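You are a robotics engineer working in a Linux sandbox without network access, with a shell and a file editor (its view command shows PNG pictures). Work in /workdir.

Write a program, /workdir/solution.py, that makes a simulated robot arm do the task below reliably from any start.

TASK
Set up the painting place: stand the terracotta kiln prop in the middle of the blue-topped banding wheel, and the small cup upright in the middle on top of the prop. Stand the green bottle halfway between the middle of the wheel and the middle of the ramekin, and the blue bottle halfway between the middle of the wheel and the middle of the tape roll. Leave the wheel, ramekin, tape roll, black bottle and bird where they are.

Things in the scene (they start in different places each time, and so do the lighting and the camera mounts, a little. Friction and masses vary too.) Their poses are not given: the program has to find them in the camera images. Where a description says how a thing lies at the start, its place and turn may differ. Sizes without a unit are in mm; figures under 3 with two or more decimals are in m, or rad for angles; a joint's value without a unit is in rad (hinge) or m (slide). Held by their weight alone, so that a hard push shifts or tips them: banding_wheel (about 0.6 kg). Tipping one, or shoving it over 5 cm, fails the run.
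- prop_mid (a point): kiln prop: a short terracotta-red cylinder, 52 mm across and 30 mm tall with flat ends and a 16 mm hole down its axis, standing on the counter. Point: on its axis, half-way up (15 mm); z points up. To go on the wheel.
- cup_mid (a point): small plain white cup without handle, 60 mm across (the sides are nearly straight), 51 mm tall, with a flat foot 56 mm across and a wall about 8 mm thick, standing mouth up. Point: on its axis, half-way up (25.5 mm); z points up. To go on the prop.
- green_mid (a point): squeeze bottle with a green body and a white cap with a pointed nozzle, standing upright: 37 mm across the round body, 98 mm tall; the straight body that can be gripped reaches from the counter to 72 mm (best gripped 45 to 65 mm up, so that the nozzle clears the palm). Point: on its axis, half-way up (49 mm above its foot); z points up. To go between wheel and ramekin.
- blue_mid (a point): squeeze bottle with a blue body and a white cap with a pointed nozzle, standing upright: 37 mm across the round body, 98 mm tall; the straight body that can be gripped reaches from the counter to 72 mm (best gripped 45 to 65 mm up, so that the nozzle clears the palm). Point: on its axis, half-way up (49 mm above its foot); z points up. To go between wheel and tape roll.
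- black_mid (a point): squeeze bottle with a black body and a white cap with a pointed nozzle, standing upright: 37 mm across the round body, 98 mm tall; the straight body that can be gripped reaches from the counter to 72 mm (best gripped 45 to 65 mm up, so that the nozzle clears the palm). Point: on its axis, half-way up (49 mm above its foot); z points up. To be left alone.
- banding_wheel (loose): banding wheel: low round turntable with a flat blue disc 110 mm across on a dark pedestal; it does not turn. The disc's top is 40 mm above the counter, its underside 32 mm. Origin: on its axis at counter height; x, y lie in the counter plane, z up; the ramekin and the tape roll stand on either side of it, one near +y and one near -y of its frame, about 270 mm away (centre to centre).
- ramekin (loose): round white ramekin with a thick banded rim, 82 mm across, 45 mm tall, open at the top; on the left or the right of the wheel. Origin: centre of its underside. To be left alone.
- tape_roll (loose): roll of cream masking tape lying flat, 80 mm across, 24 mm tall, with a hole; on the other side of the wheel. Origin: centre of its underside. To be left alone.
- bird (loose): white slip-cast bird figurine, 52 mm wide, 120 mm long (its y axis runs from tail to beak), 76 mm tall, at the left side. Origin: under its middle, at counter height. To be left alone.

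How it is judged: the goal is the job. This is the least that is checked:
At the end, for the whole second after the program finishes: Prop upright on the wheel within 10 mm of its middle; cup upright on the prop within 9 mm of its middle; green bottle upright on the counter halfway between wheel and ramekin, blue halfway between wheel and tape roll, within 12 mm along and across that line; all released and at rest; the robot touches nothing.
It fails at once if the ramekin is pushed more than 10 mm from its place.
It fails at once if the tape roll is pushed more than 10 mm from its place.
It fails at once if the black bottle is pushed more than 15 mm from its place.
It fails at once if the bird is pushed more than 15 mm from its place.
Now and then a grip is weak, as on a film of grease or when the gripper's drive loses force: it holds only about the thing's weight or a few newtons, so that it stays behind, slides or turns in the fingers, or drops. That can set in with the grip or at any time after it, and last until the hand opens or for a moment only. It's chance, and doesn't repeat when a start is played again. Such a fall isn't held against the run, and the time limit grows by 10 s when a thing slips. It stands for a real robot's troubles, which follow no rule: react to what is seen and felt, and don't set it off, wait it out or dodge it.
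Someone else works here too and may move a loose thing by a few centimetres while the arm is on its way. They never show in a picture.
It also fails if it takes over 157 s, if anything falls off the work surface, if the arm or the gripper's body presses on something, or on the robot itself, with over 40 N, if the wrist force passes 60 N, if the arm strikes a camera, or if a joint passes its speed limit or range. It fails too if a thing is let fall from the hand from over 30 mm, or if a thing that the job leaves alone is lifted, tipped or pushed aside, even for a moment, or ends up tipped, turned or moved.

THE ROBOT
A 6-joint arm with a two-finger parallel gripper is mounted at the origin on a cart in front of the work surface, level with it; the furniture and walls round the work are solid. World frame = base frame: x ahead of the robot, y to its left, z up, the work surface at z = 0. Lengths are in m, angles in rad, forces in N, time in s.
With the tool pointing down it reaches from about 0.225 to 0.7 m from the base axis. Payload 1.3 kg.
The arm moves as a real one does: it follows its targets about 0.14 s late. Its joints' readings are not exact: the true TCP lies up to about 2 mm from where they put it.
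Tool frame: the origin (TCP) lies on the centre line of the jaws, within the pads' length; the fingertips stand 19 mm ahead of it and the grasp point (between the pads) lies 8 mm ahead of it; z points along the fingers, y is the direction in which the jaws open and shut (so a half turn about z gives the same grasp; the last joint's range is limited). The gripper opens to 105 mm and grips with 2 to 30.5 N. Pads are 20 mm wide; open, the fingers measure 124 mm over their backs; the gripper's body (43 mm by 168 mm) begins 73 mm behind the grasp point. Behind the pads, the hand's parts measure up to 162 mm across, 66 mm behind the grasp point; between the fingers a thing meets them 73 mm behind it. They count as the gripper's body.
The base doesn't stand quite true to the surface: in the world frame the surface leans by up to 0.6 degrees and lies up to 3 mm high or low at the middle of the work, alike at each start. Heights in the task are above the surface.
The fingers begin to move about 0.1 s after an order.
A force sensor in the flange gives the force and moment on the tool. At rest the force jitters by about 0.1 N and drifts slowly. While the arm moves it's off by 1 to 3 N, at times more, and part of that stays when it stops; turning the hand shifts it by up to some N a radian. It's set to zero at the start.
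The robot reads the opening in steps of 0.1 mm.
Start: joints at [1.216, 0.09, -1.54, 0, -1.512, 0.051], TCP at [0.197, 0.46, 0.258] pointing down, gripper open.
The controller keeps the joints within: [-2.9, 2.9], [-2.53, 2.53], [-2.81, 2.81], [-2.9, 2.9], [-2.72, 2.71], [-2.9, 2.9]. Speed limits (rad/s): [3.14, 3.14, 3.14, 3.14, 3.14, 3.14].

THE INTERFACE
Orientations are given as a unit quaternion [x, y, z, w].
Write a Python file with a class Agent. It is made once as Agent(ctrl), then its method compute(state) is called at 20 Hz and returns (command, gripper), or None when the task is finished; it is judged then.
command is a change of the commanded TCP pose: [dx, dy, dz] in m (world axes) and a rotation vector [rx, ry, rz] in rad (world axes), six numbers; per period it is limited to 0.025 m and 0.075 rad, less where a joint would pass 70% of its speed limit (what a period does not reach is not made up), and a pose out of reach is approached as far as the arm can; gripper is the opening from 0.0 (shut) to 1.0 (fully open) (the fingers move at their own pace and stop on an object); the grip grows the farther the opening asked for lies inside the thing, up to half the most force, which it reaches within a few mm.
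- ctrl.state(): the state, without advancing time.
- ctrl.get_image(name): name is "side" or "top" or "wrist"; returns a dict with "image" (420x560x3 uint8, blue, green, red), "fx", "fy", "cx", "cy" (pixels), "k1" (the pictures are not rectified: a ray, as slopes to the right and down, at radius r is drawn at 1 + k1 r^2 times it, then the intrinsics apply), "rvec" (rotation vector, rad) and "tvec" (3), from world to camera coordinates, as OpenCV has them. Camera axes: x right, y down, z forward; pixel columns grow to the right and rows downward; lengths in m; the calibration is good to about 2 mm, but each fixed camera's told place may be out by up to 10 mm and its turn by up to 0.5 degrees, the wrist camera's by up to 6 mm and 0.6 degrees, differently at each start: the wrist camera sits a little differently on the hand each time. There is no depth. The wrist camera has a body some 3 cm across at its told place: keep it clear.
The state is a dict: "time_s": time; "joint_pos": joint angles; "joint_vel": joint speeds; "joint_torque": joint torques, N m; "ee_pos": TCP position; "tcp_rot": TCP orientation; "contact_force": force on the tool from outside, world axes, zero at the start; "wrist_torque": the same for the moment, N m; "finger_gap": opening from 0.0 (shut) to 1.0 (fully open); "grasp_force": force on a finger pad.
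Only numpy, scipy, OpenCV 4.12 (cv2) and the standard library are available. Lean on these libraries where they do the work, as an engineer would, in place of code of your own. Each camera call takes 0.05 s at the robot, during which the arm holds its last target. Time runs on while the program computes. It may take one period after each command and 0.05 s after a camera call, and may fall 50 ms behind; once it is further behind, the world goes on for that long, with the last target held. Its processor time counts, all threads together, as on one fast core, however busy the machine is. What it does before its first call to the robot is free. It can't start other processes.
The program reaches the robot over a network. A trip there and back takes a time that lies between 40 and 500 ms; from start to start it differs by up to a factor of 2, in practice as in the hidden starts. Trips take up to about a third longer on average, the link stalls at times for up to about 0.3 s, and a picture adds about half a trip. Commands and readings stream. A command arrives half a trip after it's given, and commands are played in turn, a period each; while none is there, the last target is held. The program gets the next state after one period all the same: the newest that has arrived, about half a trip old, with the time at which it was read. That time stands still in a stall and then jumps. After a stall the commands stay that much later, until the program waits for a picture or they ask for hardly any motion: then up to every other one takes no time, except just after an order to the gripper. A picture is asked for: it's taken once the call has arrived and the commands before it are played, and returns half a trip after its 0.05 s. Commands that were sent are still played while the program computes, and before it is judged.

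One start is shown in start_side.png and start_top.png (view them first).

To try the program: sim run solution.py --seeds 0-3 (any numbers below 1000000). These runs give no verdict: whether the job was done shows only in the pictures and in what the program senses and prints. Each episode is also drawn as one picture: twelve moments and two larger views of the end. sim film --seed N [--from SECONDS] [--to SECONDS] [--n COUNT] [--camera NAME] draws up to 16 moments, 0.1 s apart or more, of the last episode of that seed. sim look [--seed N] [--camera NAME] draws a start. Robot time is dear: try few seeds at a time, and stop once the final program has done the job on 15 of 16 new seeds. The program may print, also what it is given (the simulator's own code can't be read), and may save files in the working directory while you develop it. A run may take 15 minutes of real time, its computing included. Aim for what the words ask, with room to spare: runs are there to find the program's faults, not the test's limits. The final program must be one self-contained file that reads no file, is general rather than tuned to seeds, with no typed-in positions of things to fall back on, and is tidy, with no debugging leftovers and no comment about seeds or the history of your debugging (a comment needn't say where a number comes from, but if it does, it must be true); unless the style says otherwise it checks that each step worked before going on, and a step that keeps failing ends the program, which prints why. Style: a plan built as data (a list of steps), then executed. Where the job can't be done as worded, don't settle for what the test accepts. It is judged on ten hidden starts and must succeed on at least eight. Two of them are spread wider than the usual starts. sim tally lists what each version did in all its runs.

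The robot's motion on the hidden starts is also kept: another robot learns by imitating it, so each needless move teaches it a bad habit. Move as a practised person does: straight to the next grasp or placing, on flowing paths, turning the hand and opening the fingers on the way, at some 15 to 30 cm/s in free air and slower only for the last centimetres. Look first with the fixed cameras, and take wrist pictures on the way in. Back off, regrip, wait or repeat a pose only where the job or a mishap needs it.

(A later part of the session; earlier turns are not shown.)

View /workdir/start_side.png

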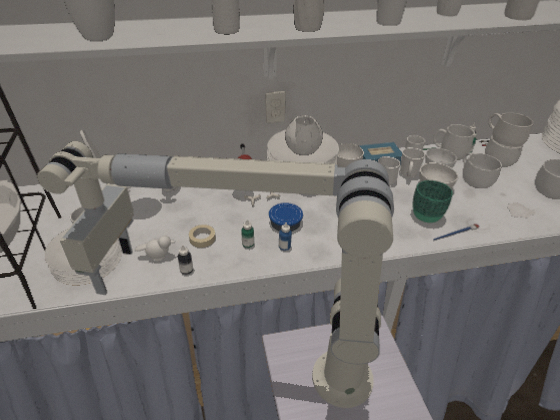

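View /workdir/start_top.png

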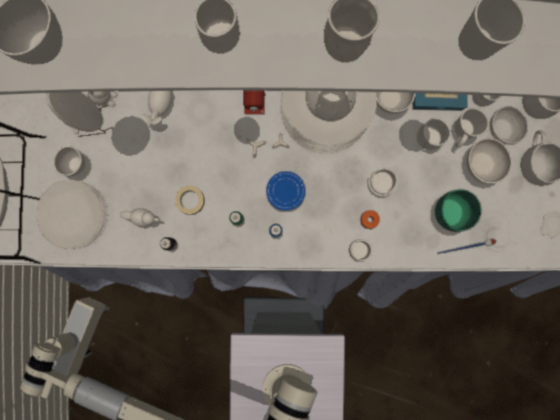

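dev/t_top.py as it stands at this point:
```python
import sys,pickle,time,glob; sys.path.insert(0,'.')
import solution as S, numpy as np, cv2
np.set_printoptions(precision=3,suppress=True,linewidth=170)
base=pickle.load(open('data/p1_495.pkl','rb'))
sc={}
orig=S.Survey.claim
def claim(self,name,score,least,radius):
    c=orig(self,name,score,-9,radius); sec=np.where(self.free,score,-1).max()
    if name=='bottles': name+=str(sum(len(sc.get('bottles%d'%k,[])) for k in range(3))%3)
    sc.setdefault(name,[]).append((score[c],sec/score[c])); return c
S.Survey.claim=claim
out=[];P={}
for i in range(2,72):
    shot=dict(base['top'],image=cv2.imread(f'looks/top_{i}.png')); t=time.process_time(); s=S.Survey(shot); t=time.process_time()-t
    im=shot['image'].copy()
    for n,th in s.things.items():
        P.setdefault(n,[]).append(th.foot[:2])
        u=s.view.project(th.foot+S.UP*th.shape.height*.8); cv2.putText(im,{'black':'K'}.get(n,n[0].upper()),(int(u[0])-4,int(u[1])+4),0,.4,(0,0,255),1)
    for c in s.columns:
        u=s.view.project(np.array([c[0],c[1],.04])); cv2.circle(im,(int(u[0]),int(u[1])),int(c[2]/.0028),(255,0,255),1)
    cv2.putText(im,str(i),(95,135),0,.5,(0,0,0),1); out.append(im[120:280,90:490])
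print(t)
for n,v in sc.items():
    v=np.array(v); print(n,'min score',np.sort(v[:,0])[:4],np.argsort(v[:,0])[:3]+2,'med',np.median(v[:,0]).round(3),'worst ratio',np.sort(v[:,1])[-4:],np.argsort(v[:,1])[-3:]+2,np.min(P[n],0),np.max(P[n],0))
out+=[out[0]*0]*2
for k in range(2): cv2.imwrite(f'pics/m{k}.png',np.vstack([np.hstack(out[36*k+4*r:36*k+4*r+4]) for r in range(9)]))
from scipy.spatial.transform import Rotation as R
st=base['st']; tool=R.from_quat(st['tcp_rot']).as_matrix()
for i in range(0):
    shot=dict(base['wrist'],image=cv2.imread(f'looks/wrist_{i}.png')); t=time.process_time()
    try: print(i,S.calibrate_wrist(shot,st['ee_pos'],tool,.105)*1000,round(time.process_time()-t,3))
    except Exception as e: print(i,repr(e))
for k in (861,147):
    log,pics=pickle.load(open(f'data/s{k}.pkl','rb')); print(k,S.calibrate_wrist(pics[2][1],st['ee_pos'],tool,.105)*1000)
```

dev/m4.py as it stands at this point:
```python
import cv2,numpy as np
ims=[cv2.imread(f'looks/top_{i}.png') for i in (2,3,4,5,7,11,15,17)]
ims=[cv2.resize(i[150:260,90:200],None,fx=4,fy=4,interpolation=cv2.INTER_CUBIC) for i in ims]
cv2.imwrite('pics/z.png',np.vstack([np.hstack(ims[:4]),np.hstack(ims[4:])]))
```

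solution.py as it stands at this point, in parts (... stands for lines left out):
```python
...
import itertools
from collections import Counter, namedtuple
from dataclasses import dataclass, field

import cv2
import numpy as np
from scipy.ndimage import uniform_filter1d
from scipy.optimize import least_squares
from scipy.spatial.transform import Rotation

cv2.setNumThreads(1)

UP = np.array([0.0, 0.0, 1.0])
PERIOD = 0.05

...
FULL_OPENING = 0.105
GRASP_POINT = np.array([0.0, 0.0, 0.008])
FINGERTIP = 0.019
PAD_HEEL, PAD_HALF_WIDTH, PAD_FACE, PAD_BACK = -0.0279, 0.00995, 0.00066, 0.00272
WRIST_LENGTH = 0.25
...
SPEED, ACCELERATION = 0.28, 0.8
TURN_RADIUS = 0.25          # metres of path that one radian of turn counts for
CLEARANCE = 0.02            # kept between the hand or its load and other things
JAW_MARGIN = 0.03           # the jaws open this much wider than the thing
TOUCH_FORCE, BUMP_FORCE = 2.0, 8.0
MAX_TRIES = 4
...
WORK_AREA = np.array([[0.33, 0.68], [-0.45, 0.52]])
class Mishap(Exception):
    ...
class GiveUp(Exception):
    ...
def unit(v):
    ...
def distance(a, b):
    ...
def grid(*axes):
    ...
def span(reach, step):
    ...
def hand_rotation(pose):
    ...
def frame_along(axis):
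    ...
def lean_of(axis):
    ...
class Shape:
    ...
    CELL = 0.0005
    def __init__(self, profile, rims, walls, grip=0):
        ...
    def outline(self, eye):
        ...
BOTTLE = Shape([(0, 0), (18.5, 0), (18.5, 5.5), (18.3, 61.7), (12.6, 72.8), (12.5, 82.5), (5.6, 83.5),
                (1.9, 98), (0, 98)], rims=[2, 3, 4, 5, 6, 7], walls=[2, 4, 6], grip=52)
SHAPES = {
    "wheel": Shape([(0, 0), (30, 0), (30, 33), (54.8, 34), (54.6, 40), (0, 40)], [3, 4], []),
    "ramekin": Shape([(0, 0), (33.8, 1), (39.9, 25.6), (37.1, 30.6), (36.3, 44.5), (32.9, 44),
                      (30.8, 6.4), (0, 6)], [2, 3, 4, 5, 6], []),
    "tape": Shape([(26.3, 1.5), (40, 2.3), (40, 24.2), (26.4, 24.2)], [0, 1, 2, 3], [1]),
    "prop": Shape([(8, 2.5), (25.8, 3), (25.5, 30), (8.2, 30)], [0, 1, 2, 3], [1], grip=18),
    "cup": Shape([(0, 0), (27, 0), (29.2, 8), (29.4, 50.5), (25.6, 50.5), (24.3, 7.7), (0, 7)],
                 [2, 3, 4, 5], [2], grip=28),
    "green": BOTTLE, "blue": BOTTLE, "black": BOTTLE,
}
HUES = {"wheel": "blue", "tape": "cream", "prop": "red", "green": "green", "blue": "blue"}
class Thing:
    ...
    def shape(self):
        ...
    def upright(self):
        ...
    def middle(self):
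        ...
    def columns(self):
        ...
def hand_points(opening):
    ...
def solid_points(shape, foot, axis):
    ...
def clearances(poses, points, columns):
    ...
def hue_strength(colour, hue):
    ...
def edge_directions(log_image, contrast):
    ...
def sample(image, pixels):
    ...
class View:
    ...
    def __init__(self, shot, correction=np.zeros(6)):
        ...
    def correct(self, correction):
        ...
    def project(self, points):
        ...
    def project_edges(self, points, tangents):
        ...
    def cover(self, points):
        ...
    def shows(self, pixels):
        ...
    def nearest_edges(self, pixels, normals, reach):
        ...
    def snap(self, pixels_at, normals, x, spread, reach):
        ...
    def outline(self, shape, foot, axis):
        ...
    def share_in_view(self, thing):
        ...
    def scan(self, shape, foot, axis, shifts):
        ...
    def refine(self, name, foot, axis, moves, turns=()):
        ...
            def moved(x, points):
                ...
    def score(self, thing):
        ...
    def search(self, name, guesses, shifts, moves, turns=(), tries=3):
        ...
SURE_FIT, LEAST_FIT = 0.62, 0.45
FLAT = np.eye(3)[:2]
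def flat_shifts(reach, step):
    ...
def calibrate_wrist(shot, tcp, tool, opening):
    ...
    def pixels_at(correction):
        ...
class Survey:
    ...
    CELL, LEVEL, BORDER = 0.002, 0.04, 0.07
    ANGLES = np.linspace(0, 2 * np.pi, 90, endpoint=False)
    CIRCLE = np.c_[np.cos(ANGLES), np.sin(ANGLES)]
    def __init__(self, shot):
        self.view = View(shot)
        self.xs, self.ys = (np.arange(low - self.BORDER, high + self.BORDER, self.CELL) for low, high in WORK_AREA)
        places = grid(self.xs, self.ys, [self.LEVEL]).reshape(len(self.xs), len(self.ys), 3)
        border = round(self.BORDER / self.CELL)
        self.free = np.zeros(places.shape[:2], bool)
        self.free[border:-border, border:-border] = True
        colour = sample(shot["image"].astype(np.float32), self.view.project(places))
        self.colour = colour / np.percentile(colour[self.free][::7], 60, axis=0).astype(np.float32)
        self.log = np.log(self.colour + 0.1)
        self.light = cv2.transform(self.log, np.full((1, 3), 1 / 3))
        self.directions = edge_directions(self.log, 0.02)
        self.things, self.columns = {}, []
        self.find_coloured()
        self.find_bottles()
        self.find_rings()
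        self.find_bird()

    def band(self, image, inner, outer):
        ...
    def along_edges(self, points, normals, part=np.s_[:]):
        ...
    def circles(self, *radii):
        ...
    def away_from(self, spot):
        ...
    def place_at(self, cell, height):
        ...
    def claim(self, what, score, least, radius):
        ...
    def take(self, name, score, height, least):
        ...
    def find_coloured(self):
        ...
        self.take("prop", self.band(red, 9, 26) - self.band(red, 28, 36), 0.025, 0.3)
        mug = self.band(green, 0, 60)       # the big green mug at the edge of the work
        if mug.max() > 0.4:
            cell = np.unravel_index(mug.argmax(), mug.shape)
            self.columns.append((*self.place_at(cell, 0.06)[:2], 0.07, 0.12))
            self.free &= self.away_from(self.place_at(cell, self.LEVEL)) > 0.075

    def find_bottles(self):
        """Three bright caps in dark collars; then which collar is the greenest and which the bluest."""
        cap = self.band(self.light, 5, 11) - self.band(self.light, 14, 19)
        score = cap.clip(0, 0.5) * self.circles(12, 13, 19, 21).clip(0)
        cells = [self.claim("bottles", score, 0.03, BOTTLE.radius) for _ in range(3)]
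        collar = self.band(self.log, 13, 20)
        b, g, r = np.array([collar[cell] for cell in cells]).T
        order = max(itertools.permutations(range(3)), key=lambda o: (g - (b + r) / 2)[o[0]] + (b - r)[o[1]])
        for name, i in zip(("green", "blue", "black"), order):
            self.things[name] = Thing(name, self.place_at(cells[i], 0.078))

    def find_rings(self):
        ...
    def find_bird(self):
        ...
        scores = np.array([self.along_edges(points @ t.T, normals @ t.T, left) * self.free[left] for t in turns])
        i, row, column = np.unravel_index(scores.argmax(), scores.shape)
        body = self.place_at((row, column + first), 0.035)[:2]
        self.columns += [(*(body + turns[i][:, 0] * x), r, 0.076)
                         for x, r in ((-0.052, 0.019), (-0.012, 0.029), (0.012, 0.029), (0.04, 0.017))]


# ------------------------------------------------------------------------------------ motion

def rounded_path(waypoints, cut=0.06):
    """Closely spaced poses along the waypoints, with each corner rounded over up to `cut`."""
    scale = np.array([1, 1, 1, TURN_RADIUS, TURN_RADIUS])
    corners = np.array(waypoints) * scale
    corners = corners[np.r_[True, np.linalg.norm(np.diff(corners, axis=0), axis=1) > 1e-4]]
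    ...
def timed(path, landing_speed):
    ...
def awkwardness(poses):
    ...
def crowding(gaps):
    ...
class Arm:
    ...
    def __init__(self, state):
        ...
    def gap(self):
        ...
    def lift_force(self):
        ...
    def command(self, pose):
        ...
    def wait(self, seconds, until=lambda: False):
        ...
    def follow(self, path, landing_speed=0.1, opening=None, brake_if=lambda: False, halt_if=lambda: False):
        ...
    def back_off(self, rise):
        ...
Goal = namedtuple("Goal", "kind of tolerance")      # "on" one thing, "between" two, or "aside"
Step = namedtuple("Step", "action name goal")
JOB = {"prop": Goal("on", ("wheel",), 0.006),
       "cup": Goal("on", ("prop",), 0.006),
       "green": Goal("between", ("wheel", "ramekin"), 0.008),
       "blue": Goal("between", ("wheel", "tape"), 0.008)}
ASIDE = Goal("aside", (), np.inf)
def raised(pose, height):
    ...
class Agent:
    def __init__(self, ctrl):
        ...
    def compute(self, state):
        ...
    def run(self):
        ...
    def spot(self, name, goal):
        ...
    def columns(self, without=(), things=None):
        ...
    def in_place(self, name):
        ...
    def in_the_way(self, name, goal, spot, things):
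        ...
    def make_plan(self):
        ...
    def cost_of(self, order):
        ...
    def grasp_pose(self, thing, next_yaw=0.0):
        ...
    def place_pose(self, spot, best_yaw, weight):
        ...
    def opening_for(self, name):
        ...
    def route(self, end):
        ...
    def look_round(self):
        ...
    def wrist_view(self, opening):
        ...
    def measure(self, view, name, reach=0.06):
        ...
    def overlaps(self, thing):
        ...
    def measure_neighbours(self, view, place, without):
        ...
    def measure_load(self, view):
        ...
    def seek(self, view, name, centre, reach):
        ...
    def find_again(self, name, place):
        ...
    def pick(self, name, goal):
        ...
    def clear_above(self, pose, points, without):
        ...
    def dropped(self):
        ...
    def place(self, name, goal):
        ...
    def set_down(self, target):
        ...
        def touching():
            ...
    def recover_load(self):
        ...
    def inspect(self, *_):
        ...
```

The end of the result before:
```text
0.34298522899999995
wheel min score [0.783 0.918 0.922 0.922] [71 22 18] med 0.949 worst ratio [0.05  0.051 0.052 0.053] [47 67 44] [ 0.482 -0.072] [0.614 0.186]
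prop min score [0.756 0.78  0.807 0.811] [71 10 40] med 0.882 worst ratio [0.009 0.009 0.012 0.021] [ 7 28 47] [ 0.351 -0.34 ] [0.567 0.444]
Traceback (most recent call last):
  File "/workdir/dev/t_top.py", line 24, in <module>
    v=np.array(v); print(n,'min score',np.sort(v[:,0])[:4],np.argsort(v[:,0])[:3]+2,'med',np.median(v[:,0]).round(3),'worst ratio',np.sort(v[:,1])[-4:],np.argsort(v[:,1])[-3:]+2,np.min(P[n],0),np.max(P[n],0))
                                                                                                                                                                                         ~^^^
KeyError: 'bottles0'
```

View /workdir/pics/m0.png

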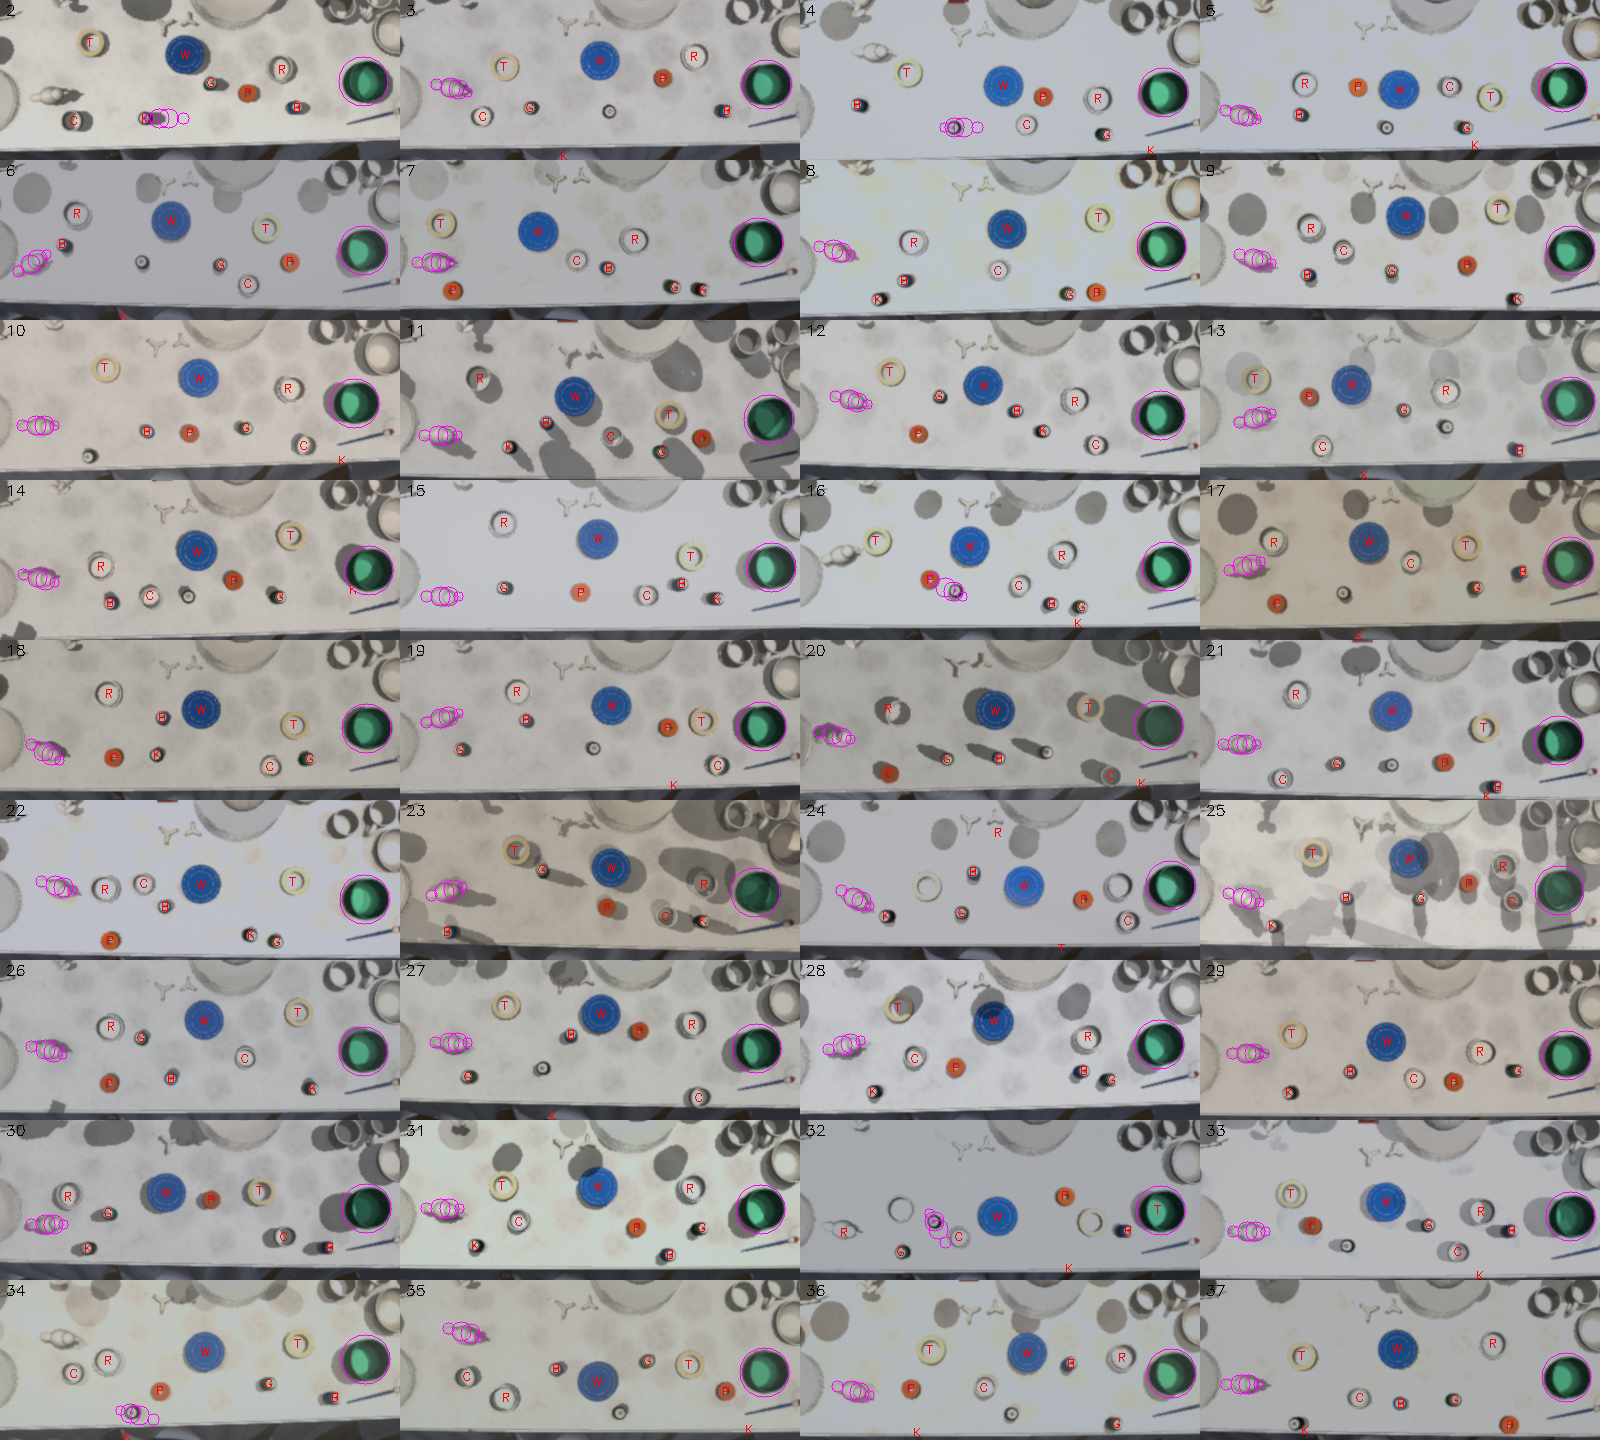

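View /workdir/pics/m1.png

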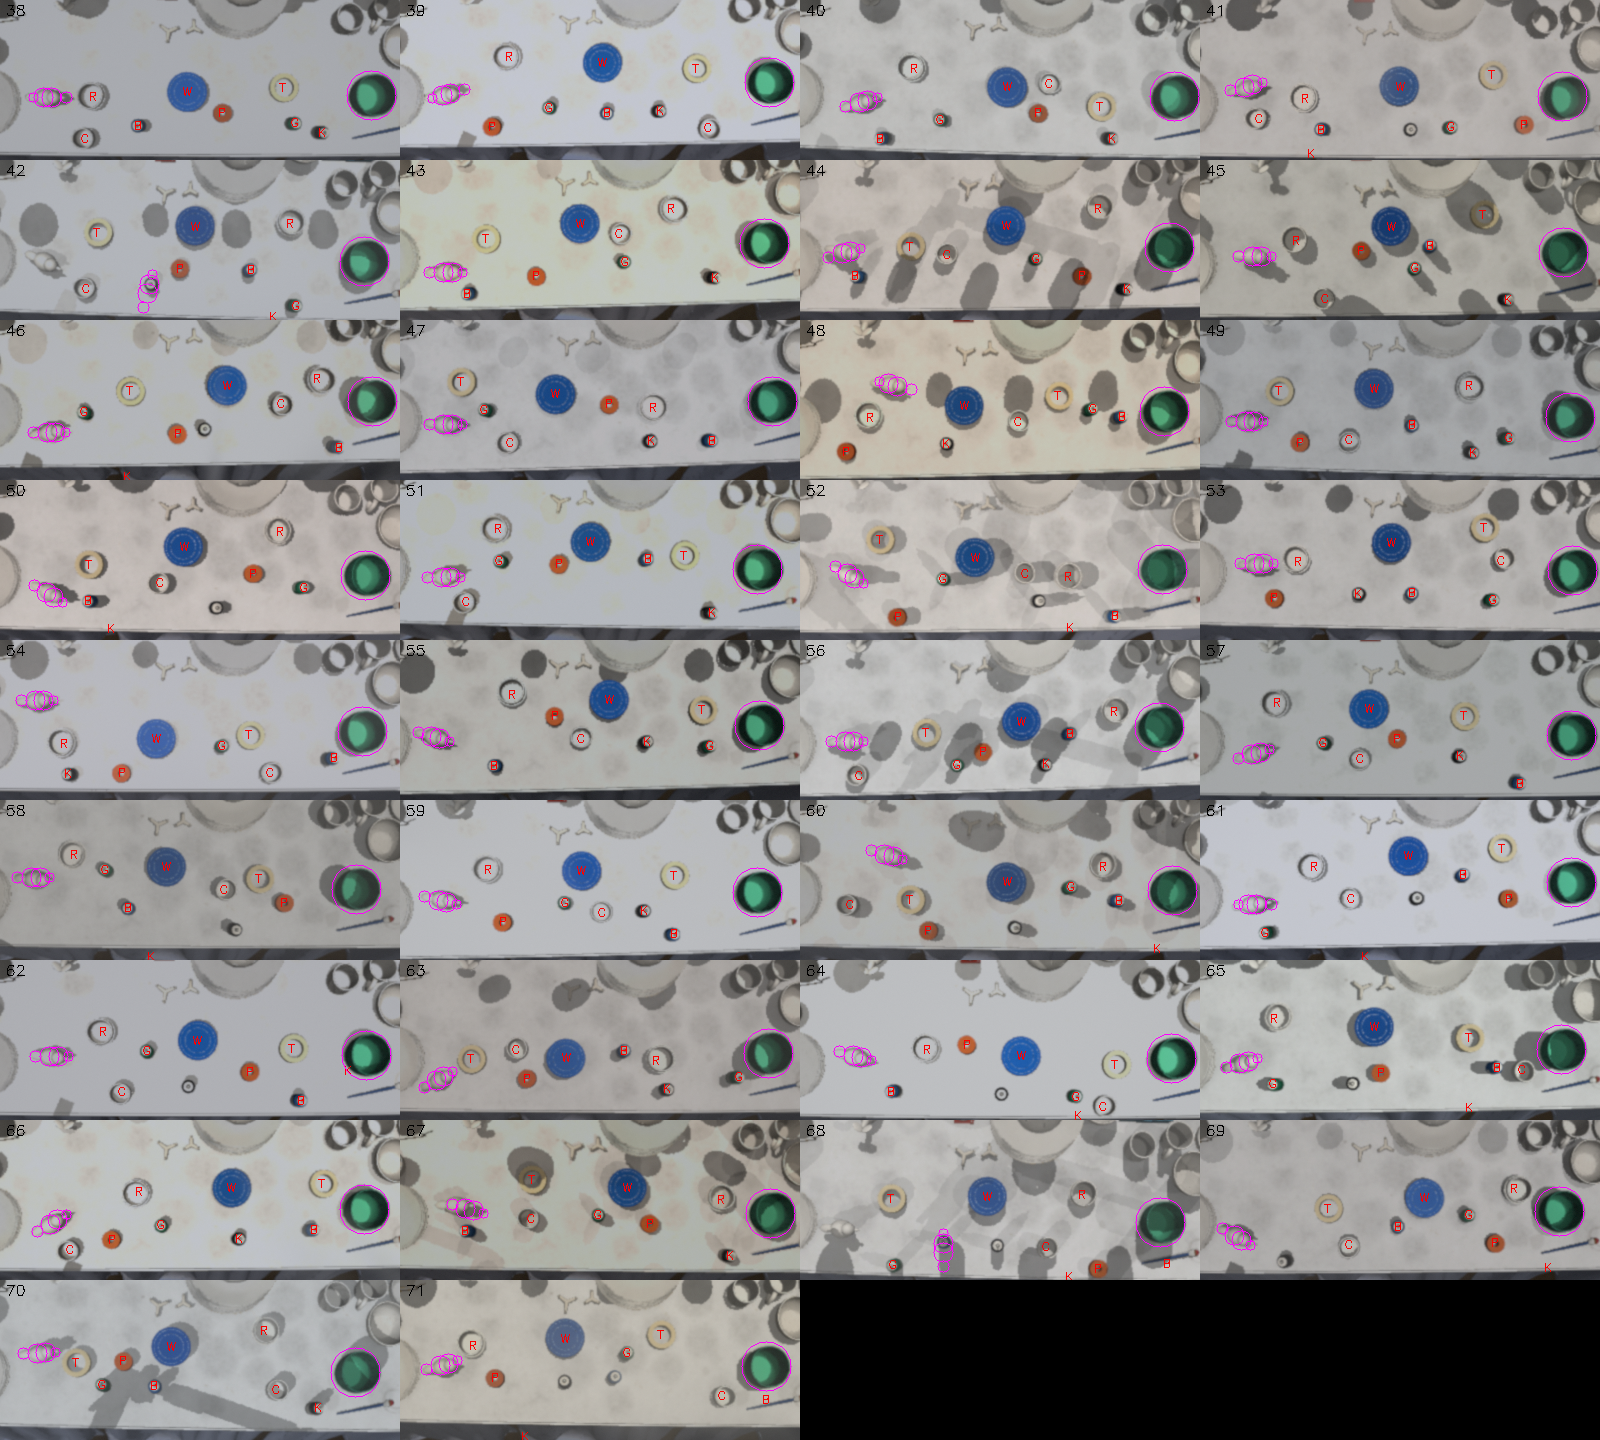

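```bash
cd /workdir; sed -i 's/,np.min(P\[n\],0),np.max(P\[n\],0))/)/' dev/t_top.py; OMP_NUM_THREADS=1 python3 dev/t_top.py
```

```text
0.504723171000002
wheel min score [0.783 0.918 0.922 0.922] [71 22 18] med 0.949 worst ratio [0.05  0.051 0.052 0.053] [47 67 44]
prop min score [0.756 0.78  0.807 0.811] [71 10 40] med 0.882 worst ratio [0.009 0.009 0.012 0.021] [ 7 28 47]
bottles0 min score [0.307 0.308 0.313 0.32 ] [15 54 25] med 0.424 worst ratio [0.994 0.997 0.998 1.   ] [39 11 29]
bottles1 min score [0.204 0.221 0.231 0.233] [71 36 70] med 0.349 worst ratio [0.976 0.977 0.984 0.989] [45  5 44]
bottles2 min score [0.121 0.144 0.164 0.169] [54 34 46] med 0.258 worst ratio [0.819 0.836 0.94  0.955] [34 66 54]
tape min score [0.057 0.069 0.098 0.101] [24 32 15] med 0.141 worst ratio [0.189 0.194 0.212 0.352] [51 22 24]
ramekin min score [0.203 0.217 0.22  0.227] [68 25 70] med 0.477 worst ratio [0.45  0.489 0.568 0.81 ] [24 38 25]
cup min score [0.18  0.225 0.234 0.255] [68 52 44] med 0.593 worst ratio [0.705 0.743 0.758 0.844] [68 33 11]
861 [-0.702 -1.859  4.693 -0.123 -0.347 -1.899]
147 [ 0.955 -4.139  1.894  0.017 -0.148  6.559]
```

```bash
cd /workdir; python3 - <<'E'
s=open('solution.py').read()
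s=s.replace('''        cap = self.band(self.light, 5, 11) - self.band(self.light, 14, 19)
        score = cap.clip(0, 0.5) * self.circles(12, 13, 19, 21).clip(0)
''','''        dark = self.band(self.light, 14, 20)
        cap, body = self.band(self.light, 5, 11) - dark, self.band(self.light, 32, 40) - dark
        score = cap.clip(0, 0.5) * body.clip(0, 0.6) * self.circles(12, 13, 19, 21).clip(0)
''').replace('score, 0.03, BOTTLE','score, 0.015, BOTTLE')
open('solution.py','w').write(s)
s=open('dev/t_top.py').read()
s=s.replace("return c\n","\n    if sec/score[c]>.55 and name in('bottles2','cup','ramekin','tape'): print(i,name,round(sec/score[c],2),self.place_at(c,.04),self.place_at(np.unravel_index(np.where(self.free,score,-1).argmax(),score.shape),.04))\n    return c\n")
open('dev/t_top.py','w').write(s)
E
OMP_NUM_THREADS=1 python3 dev/t_top.py; python3 -c "
import cv2;cv2.imwrite('pics/z.png',cv2.resize(__import__('numpy').hstack([cv2.imread('pics/m0.png'),cv2.imread('pics/m1.png')]),None,fx=.7,fy=.7,interpolation=cv2.INTER_AREA))"
```

View /workdir/pics/z.png

```text
2 cup 0.57 [0.428 0.364 0.   ] [0.5   0.426 0.   ]
5 cup 0.6 [ 0.522 -0.122  0.   ] [0.442 0.45  0.   ]
7 cup 0.65 [0.484 0.078 0.   ] [0.476 0.466 0.   ]
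8 cup 0.7 [0.458 0.02  0.   ] [0.506 0.466 0.   ]
10 cup 0.59 [ 0.416 -0.274  0.   ] [0.468 0.454 0.   ]
11 cup 0.84 [ 0.44  -0.016  0.   ] [0.442 0.45  0.   ]
12 cup 0.6 [ 0.418 -0.25   0.   ] [0.542 0.426 0.   ]
14 cup 0.65 [0.442 0.152 0.   ] [0.492 0.452 0.   ]
15 cup 0.58 [ 0.442 -0.114  0.   ] [0.44  0.448 0.   ]
21 cup 0.69 [0.378 0.338 0.   ] [0.474 0.45  0.   ]
24 cup 0.61 [ 0.428 -0.34   0.   ] [0.486 0.412 0.   ]
25 ramekin 0.81 [ 0.58  -0.272  0.   ] [ 0.494 -0.306  0.   ]
27 cup 0.56 [ 0.382 -0.258  0.   ] [0.53 0.42 0.  ]
29 cup 0.6 [ 0.436 -0.024  0.   ] [0.504 0.434 0.   ]
30 cup 0.71 [ 0.44  -0.216  0.   ] [0.474 0.43  0.   ]
32 cup 0.68 [0.44  0.128 0.   ] [0.458 0.446 0.   ]
33 cup 0.76 [ 0.398 -0.144  0.   ] [0.452 0.42  0.   ]
36 cup 0.62 [0.464 0.058 0.   ] [0.454 0.418 0.   ]
37 cup 0.55 [0.438 0.126 0.   ] [0.474 0.442 0.   ]
38 ramekin 0.57 [0.494 0.31  0.   ] [0.376 0.326 0.   ]
39 cup 0.57 [ 0.41  -0.284  0.   ] [0.5  0.44 0.  ]
40 cup 0.57 [ 0.53 -0.12  0.  ] [0.478 0.396 0.   ]
42 cup 0.56 [0.408 0.328 0.   ] [0.482 0.442 0.   ]
43 cup 0.57 [ 0.56  -0.038  0.   ] [0.452 0.434 0.   ]
44 cup 0.66 [0.502 0.16  0.   ] [0.508 0.44  0.   ]
46 bottles2 0.62 [0.458 0.408 0.   ] [ 0.41 -0.37  0.  ]
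49 cup 0.59 [0.432 0.154 0.   ] [0.48  0.434 0.   ]
51 cup 0.59 [0.426 0.384 0.   ] [0.5   0.438 0.   ]
52 cup 0.63 [ 0.504 -0.054  0.   ] [0.498 0.43  0.   ]
54 bottles2 0.74 [ 0.436 -0.356  0.   ] [0.596 0.448 0.   ]
55 cup 0.58 [0.49  0.068 0.   ] [0.492 0.466 0.   ]
57 cup 0.56 [0.436 0.124 0.   ] [0.448 0.408 0.   ]
58 cup 0.68 [ 0.516 -0.052  0.   ] [0.542 0.466 0.   ]
59 cup 0.7 [0.452 0.01  0.   ] [0.486 0.446 0.   ]
62 cup 0.58 [0.398 0.23  0.   ] [0.496 0.422 0.   ]
63 cup 0.59 [0.514 0.246 0.   ] [0.432 0.452 0.   ]
66 cup 0.55 [0.404 0.374 0.   ] [0.474 0.424 0.   ]
67 cup 0.65 [0.49  0.206 0.   ] [0.526 0.41  0.   ]
68 cup 0.74 [ 0.412 -0.112  0.   ] [ 0.402 -0.44   0.   ]
69 cup 0.56 [0.418 0.156 0.   ] [0.44 0.46 0.  ]
70 cup 0.62 [ 0.46  -0.194  0.   ] [0.56  0.454 0.   ]
71 cup 0.63 [ 0.442 -0.324  0.   ] [0.522 0.444 0.   ]
0.44308919099999855
wheel min score [0.783 0.918 0.922 0.922] [71 22 18] med 0.949 worst ratio [0.05  0.051 0.052 0.053] [47 67 44]
prop min score [0.756 0.78  0.807 0.811] [71 10 40] med 0.882 worst ratio [0.009 0.009 0.012 0.021] [ 7 28 47]
bottles0 min score [0.094 0.107 0.123 0.132] [25 70 71] med 0.231 worst ratio [0.99  0.991 0.992 0.998] [58 55 11]
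bottles1 min score [0.056 0.074 0.085 0.086] [71 68 25] med 0.167 worst ratio [0.979 0.979 0.984 0.995] [71 37 26]
bottles2 min score [0.028 0.039 0.043 0.045] [54 46 34] med 0.12 worst ratio [0.529 0.537 0.618 0.745] [66 46 54]
tape min score [0.057 0.069 0.098 0.101] [24 32 15] med 0.141 worst ratio [0.189 0.194 0.212 0.352] [51 22 24]
ramekin min score [0.203 0.217 0.22  0.227] [68 25 70] med 0.477 worst ratio [0.45  0.489 0.568 0.81 ] [24 38 25]
cup min score [0.18  0.225 0.234 0.255] [68 52 44] med 0.593 worst ratio [0.711 0.743 0.758 0.844] [68 33 11]
861 [-0.702 -1.859  4.693 -0.123 -0.347 -1.899]
147 [ 0.955 -4.139  1.894  0.017 -0.148  6.559]
```

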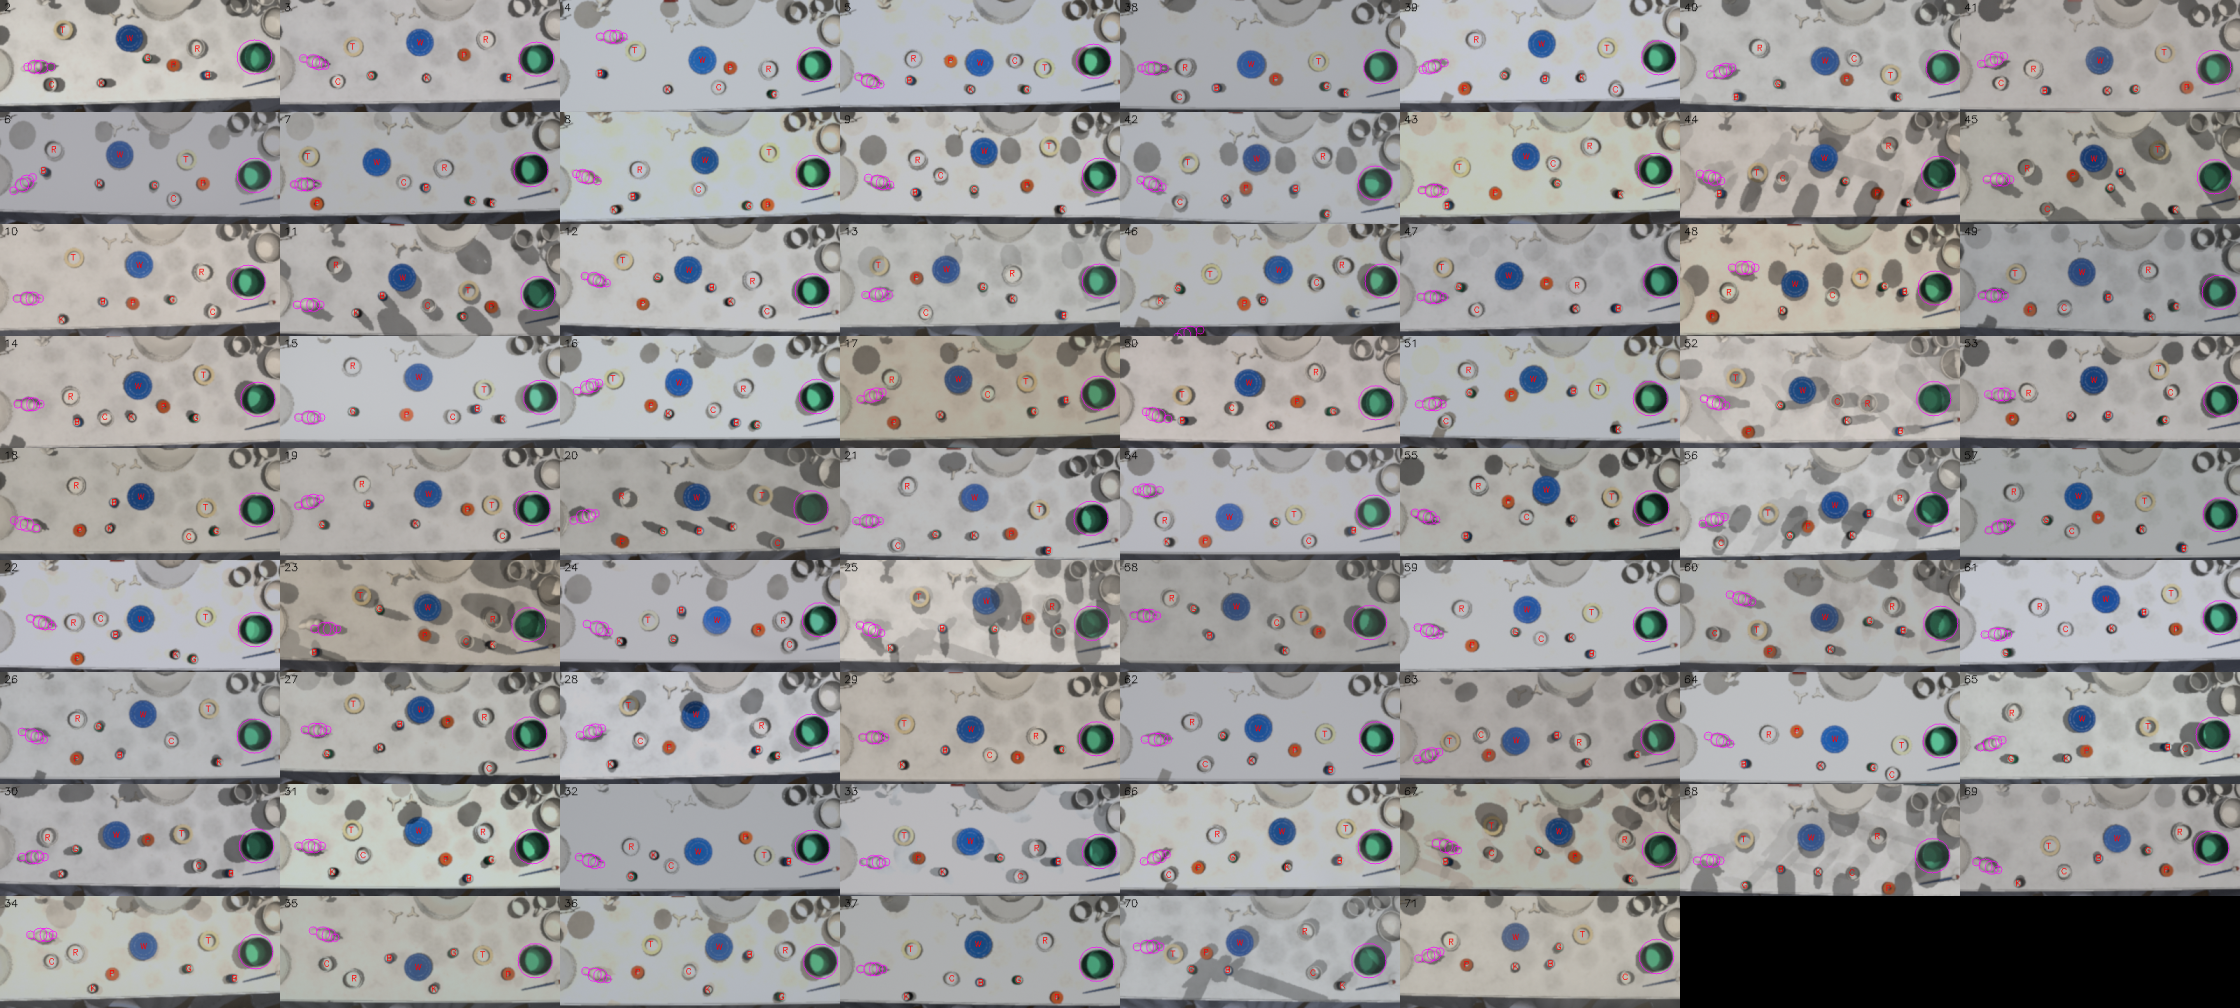

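```bash
cd /workdir; python3 - <<'E'
s=open('solution.py').read()
a=s.index('    def find_bottles(self):'); b=s.index('# ------------------------------------------------------------------------------------ motion')
s=s[:a]+'''    def from_height(self, image, height):
        """A map in which things of this height show over their place on the counter."""
        scale = (self.view.eye[2] - self.LEVEL) / (self.view.eye[2] - height)
        row, column = (self.view.eye[:2] - (self.xs[0], self.ys[0])) / self.CELL * (1 - scale)
        return cv2.warpAffine(image, np.array([[scale, 0, column], [0, scale, row]]), image.shape[::-1],
                              flags=cv2.INTER_LINEAR | cv2.WARP_INVERSE_MAP)

    def find_bottles(self):
        """Three bright caps on dark bodies; then which body is the greenest and which the bluest."""
        collar, wall = self.band(self.light, 13, 19), self.circles(19, 20)
        body = np.minimum(self.from_height(collar, 0.06), self.from_height(self.band(self.light, 0, 17), 0.005))
        cap = self.from_height(self.band(self.light, 5, 11), 0.082)
        edges = self.from_height(self.circles(12, 13), 0.08) + self.from_height(wall, 0.06) + self.from_height(wall, 0)
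        score = (cap - body).clip(0, 0.5) * (self.band(self.light, 34, 42) - body).clip(0, 0.6) * edges.clip(0) / 3
        cells = [self.claim("bottles", score, 0.015, BOTTLE.radius) for _ in range(3)]
        colour = self.band(self.log, 0, 20)
        b, g, r = np.array([colour[cell] for cell in cells]).T
        order = max(itertools.permutations(range(3)), key=lambda o: (g - (b + r) / 2)[o[0]] + (b - r)[o[1]])
        for name, i in zip(("green", "blue", "black"), order):
            self.things[name] = Thing(name, self.place_at(cells[i], self.LEVEL))

    def find_tape(self):
        yellow = self.log[..., 1] - self.log[..., 0]
        cream = self.band(yellow, 29, 38) - np.maximum(self.band(yellow, 0, 22), self.band(yellow, 45, 52))
        self.take("tape", cream.clip(0, 0.2) * self.circles(26, 27, 40).clip(0) * self.beside_wheel(), 0.022, 0.005)

    def beside_wheel(self):
        wheel = self.things["wheel"].foot
        return (np.abs(self.away_from(wheel) - 0.27) < 0.08) & (np.abs(self.ys - wheel[1]) > 0.14)

    def find_white(self):
        """The ramekin, the cup and the bird look alike, so the best three places are chosen together."""
        # A white rim shows as a thin line, which the edge of a shadow does not.
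        disc = cv2.getStructuringElement(cv2.MORPH_ELLIPSE, (9, 9))
        lines = cv2.morphologyEx(self.light, cv2.MORPH_CLOSE, disc) - cv2.morphologyEx(self.light, cv2.MORPH_OPEN, disc)
        lines = (lines / 0.2).clip(0, 1)
        opposite = self.away_from(2 * self.things["wheel"].foot - self.things["tape"].foot) < 0.18
        ramekin = self.circles(32, 35, 38) * self.band(lines, 31, 39) * (opposite & self.beside_wheel())
        cup = self.circles(24, 27, 30) * self.band(lines, 23, 31)
        birds, forwards = self.bird_scores()
        maps = [ramekin, cup, birds.max(axis=0) * self.band(lines, 0, 35)]
        choices = [cells for cells in itertools.product(*map(self.peaks, maps))
                   if pdist(cells).min() * self.CELL > 0.055]
        cells = max(choices, key=lambda cells: np.prod([score[cell] for score, cell in zip(maps, cells)]))
        for name, score, cell in zip(("ramekin", "cup"), maps, cells):
            if score[cell] < 0.08:
                raise GiveUp(f"the top camera does not show the {name}")
            self.things[name] = Thing(name, self.place_at(cell, 0.043))
        body, forward = self.place_at(cells[2], 0.035)[:2], forwards[birds[:, cells[2][0], cells[2][1]].argmax()]
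        self.columns += [(*(body + forward * x), r, 0.076)
                         for x, r in ((-0.052, 0.019), (-0.012, 0.029), (0.012, 0.029), (0.04, 0.017))]

    def peaks(self, score):
        """The three best free cells that lie well apart."""
        score, cells = score * self.free, []
        for _ in range(3):
            cells.append(np.unravel_index(score.argmax(), score.shape))
            score[self.away_from(self.place_at(cells[-1], self.LEVEL)) < 0.05] = -1
        return cells

    def bird_scores(self):
        """A map for each way the bird may face. From above it is three ellipses: body, head and tail."""
        circle = self.CIRCLE
        parts = [(0, 37, 26, circle), (15, 18, 18, circle[::2]), (-50, 18, 12, circle[circle[:, 0] < 0.3])]
        points = np.vstack([arc * (length, width) + (x, 0) for x, length, width, arc in parts])
        normals = np.vstack([arc * (width, length) for _, length, width, arc in parts])
        turns = Rotation.from_euler("z", np.arange(0, 360, 18), degrees=True).as_matrix()[:, :2, :2]
        scores, left = np.zeros((len(turns), *self.free.shape), np.float32), np.s_[:, np.argmax(self.ys > 0.15):]
        for score, turn in zip(scores, turns):
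            score[left] = self.along_edges(points @ turn.T, normals @ turn.T, left)
        return scores, turns[:, :, 0]


'''+s[b:]
s=s.replace("        self.find_rings()\n        self.find_bird()\n","        self.find_tape()\n        self.find_white()\n")
s=s.replace("from scipy.spatial.transform","from scipy.spatial.distance import pdist\nfrom scipy.spatial.transform")
open('solution.py','w').write(s)
E
OMP_NUM_THREADS=1 python3 dev/t_top.py; python3 -c "
import cv2;cv2.imwrite('pics/z.png',cv2.resize(__import__('numpy').hstack([cv2.imread('pics/m0.png'),cv2.imread('pics/m1.png')]),None,fx=.7,fy=.7,interpolation=cv2.INTER_AREA))"
cat > dev/tail.py <<'E'


# ---- development recorder
import pickle as _pk, time as _tm, traceback as _tb
np.set_printoptions(precision=1, suppress=True, linewidth=170)
_A=Agent
class _C:
    def __init__(s,c,a): s.c=c; s.a=a
    def get_image(s,n):
        d=s.c.get_image(n); s.a.pics.append((n,d,len(s.a.log),{k:(t.foot.copy(),t.axis.copy()) for k,t in getattr(s.a,'things',{}).items()},None if s.a.held is None else (s.a.held.name,s.a.held.foot.copy(),s.a.held.axis.copy()),s.a.arm.opening)); return d
    def state(s): return s.c.state()
_srch=View.search
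_last=[0]
def _s(self,*a,**k):
    r=_srch(self,*a,**k); _last[0]=r[0]; return r
View.search=_s
class Agent(_A):
    def __init__(s,c):
        s.log=[];s.pics=[]; super().__init__(_C(c,s)); s.cpu=[]
    def t(s): return '%5.1f'%s.arm.state['time_s']
    def compute(s,st):
        t=_tm.process_time()
        try: o=super().compute(st)
        except Exception: print(_tb.format_exc()); o=None
        s.log.append((st,s.arm.pose.copy(),s.arm.opening,_tm.process_time()-t))
        if o is None:
            k=int(s.pics[0][1]['image'].sum())%100000; print('log',k,'cpu',[round(l[3],2) for l in s.log if l[3]>.06])
            _pk.dump((s.log,s.pics),open('/workdir/data/r%d.pkl'%k,'wb'))
            g=lambda n:s.things[n].foot
            print('final', {n:((g(n)-s.spot(n,JOB[n]))*1000).round(1).tolist() for n in JOB})
        return o
    def measure(s,v,n,*a):
        old=s.things[n].foot.copy(); _last[0]=-1; r=super().measure(v,n,*a); d=(s.things[n].foot-old)*1000
        if VERBOSE or not r or _last[0]<.6 or np.abs(d).max()>(15 if len(s.top_errors)<3 else 5): print(s.t(),'   see',n,r,round(float(_last[0]),2),d,'pic',len(s.pics)-1)
        return r
    def seek(s,v,n,*a):
        r=super().seek(v,n,*a); print(s.t(),'   seek',n,r,s.things[n].foot*1000,s.things[n].axis*100,round(v.score(s.things[n]),2),'pic',len(s.pics)-1); return r
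    def measure_load(s,v):
        old=s.held; super().measure_load(v); d=(s.held.foot-old.foot)*1000
        if VERBOSE or np.abs(d).max()>2 or s.held is old: print(s.t(),'   load',d,(s.held.axis-old.axis)*100,s.held is old,'pic',len(s.pics)-1)
    def pick(s,n,g):
        t=s.t(); yield from super().pick(n,g); print(t,s.t(),'pick',n,s.arm.pose*(1000,1000,1000,57.3,57.3),'gap %.1f'%(s.arm.gap*1000))
    def set_down(s,target):
        f=s.arm.lift_force; yield from super().set_down(target); print(s.t(),'  down',target*(1000,1000,1000,57.3,57.3),'dz %.1f cmd %.1f F %.1f grip %.1f'%((s.arm.state['ee_pos'][2]-target[2])*1000,(s.arm.pose[2]-target[2])*1000,s.arm.lift_force-f,s.arm.state['grasp_force']))
E
cat > dev/go.sh <<'E'
#!/bin/bash
cd /workdir; (cat solution.py dev/tail.py; echo "VERBOSE=${2:-0}"; [ -n "$3" ] && cat $3) > dev/rec.py; sim run dev/rec.py --seeds $1
E
chmod +x dev/go.sh
```

View /workdir/pics/z.png

```text
0.557005519999997
wheel min score [0.783 0.918 0.922 0.922] [71 22 18] med 0.949 worst ratio [0.05  0.051 0.052 0.053] [47 67 44]
prop min score [0.756 0.78  0.807 0.811] [71 10 40] med 0.882 worst ratio [0.009 0.009 0.012 0.021] [ 7 28 47]
bottles0 min score [0.133 0.135 0.135 0.152] [68 25 71] med 0.224 worst ratio [0.984 0.988 0.99  0.994] [55  7 39]
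bottles1 min score [0.065 0.086 0.097 0.115] [71 68 25] med 0.191 worst ratio [0.978 0.987 0.988 1.   ] [50 61 65]
bottles2 min score [0.061 0.074 0.087 0.088] [71 68 52] med 0.161 worst ratio [0.302 0.345 0.393 0.425] [66 21 42]
tape min score [0.057 0.069 0.098 0.101] [24 32 15] med 0.141 worst ratio [0.189 0.194 0.212 0.352] [51 22 24]
861 [-0.702 -1.859  4.693 -0.123 -0.347 -1.899]
147 [ 0.955 -4.139  1.894  0.017 -0.148  6.559]
```

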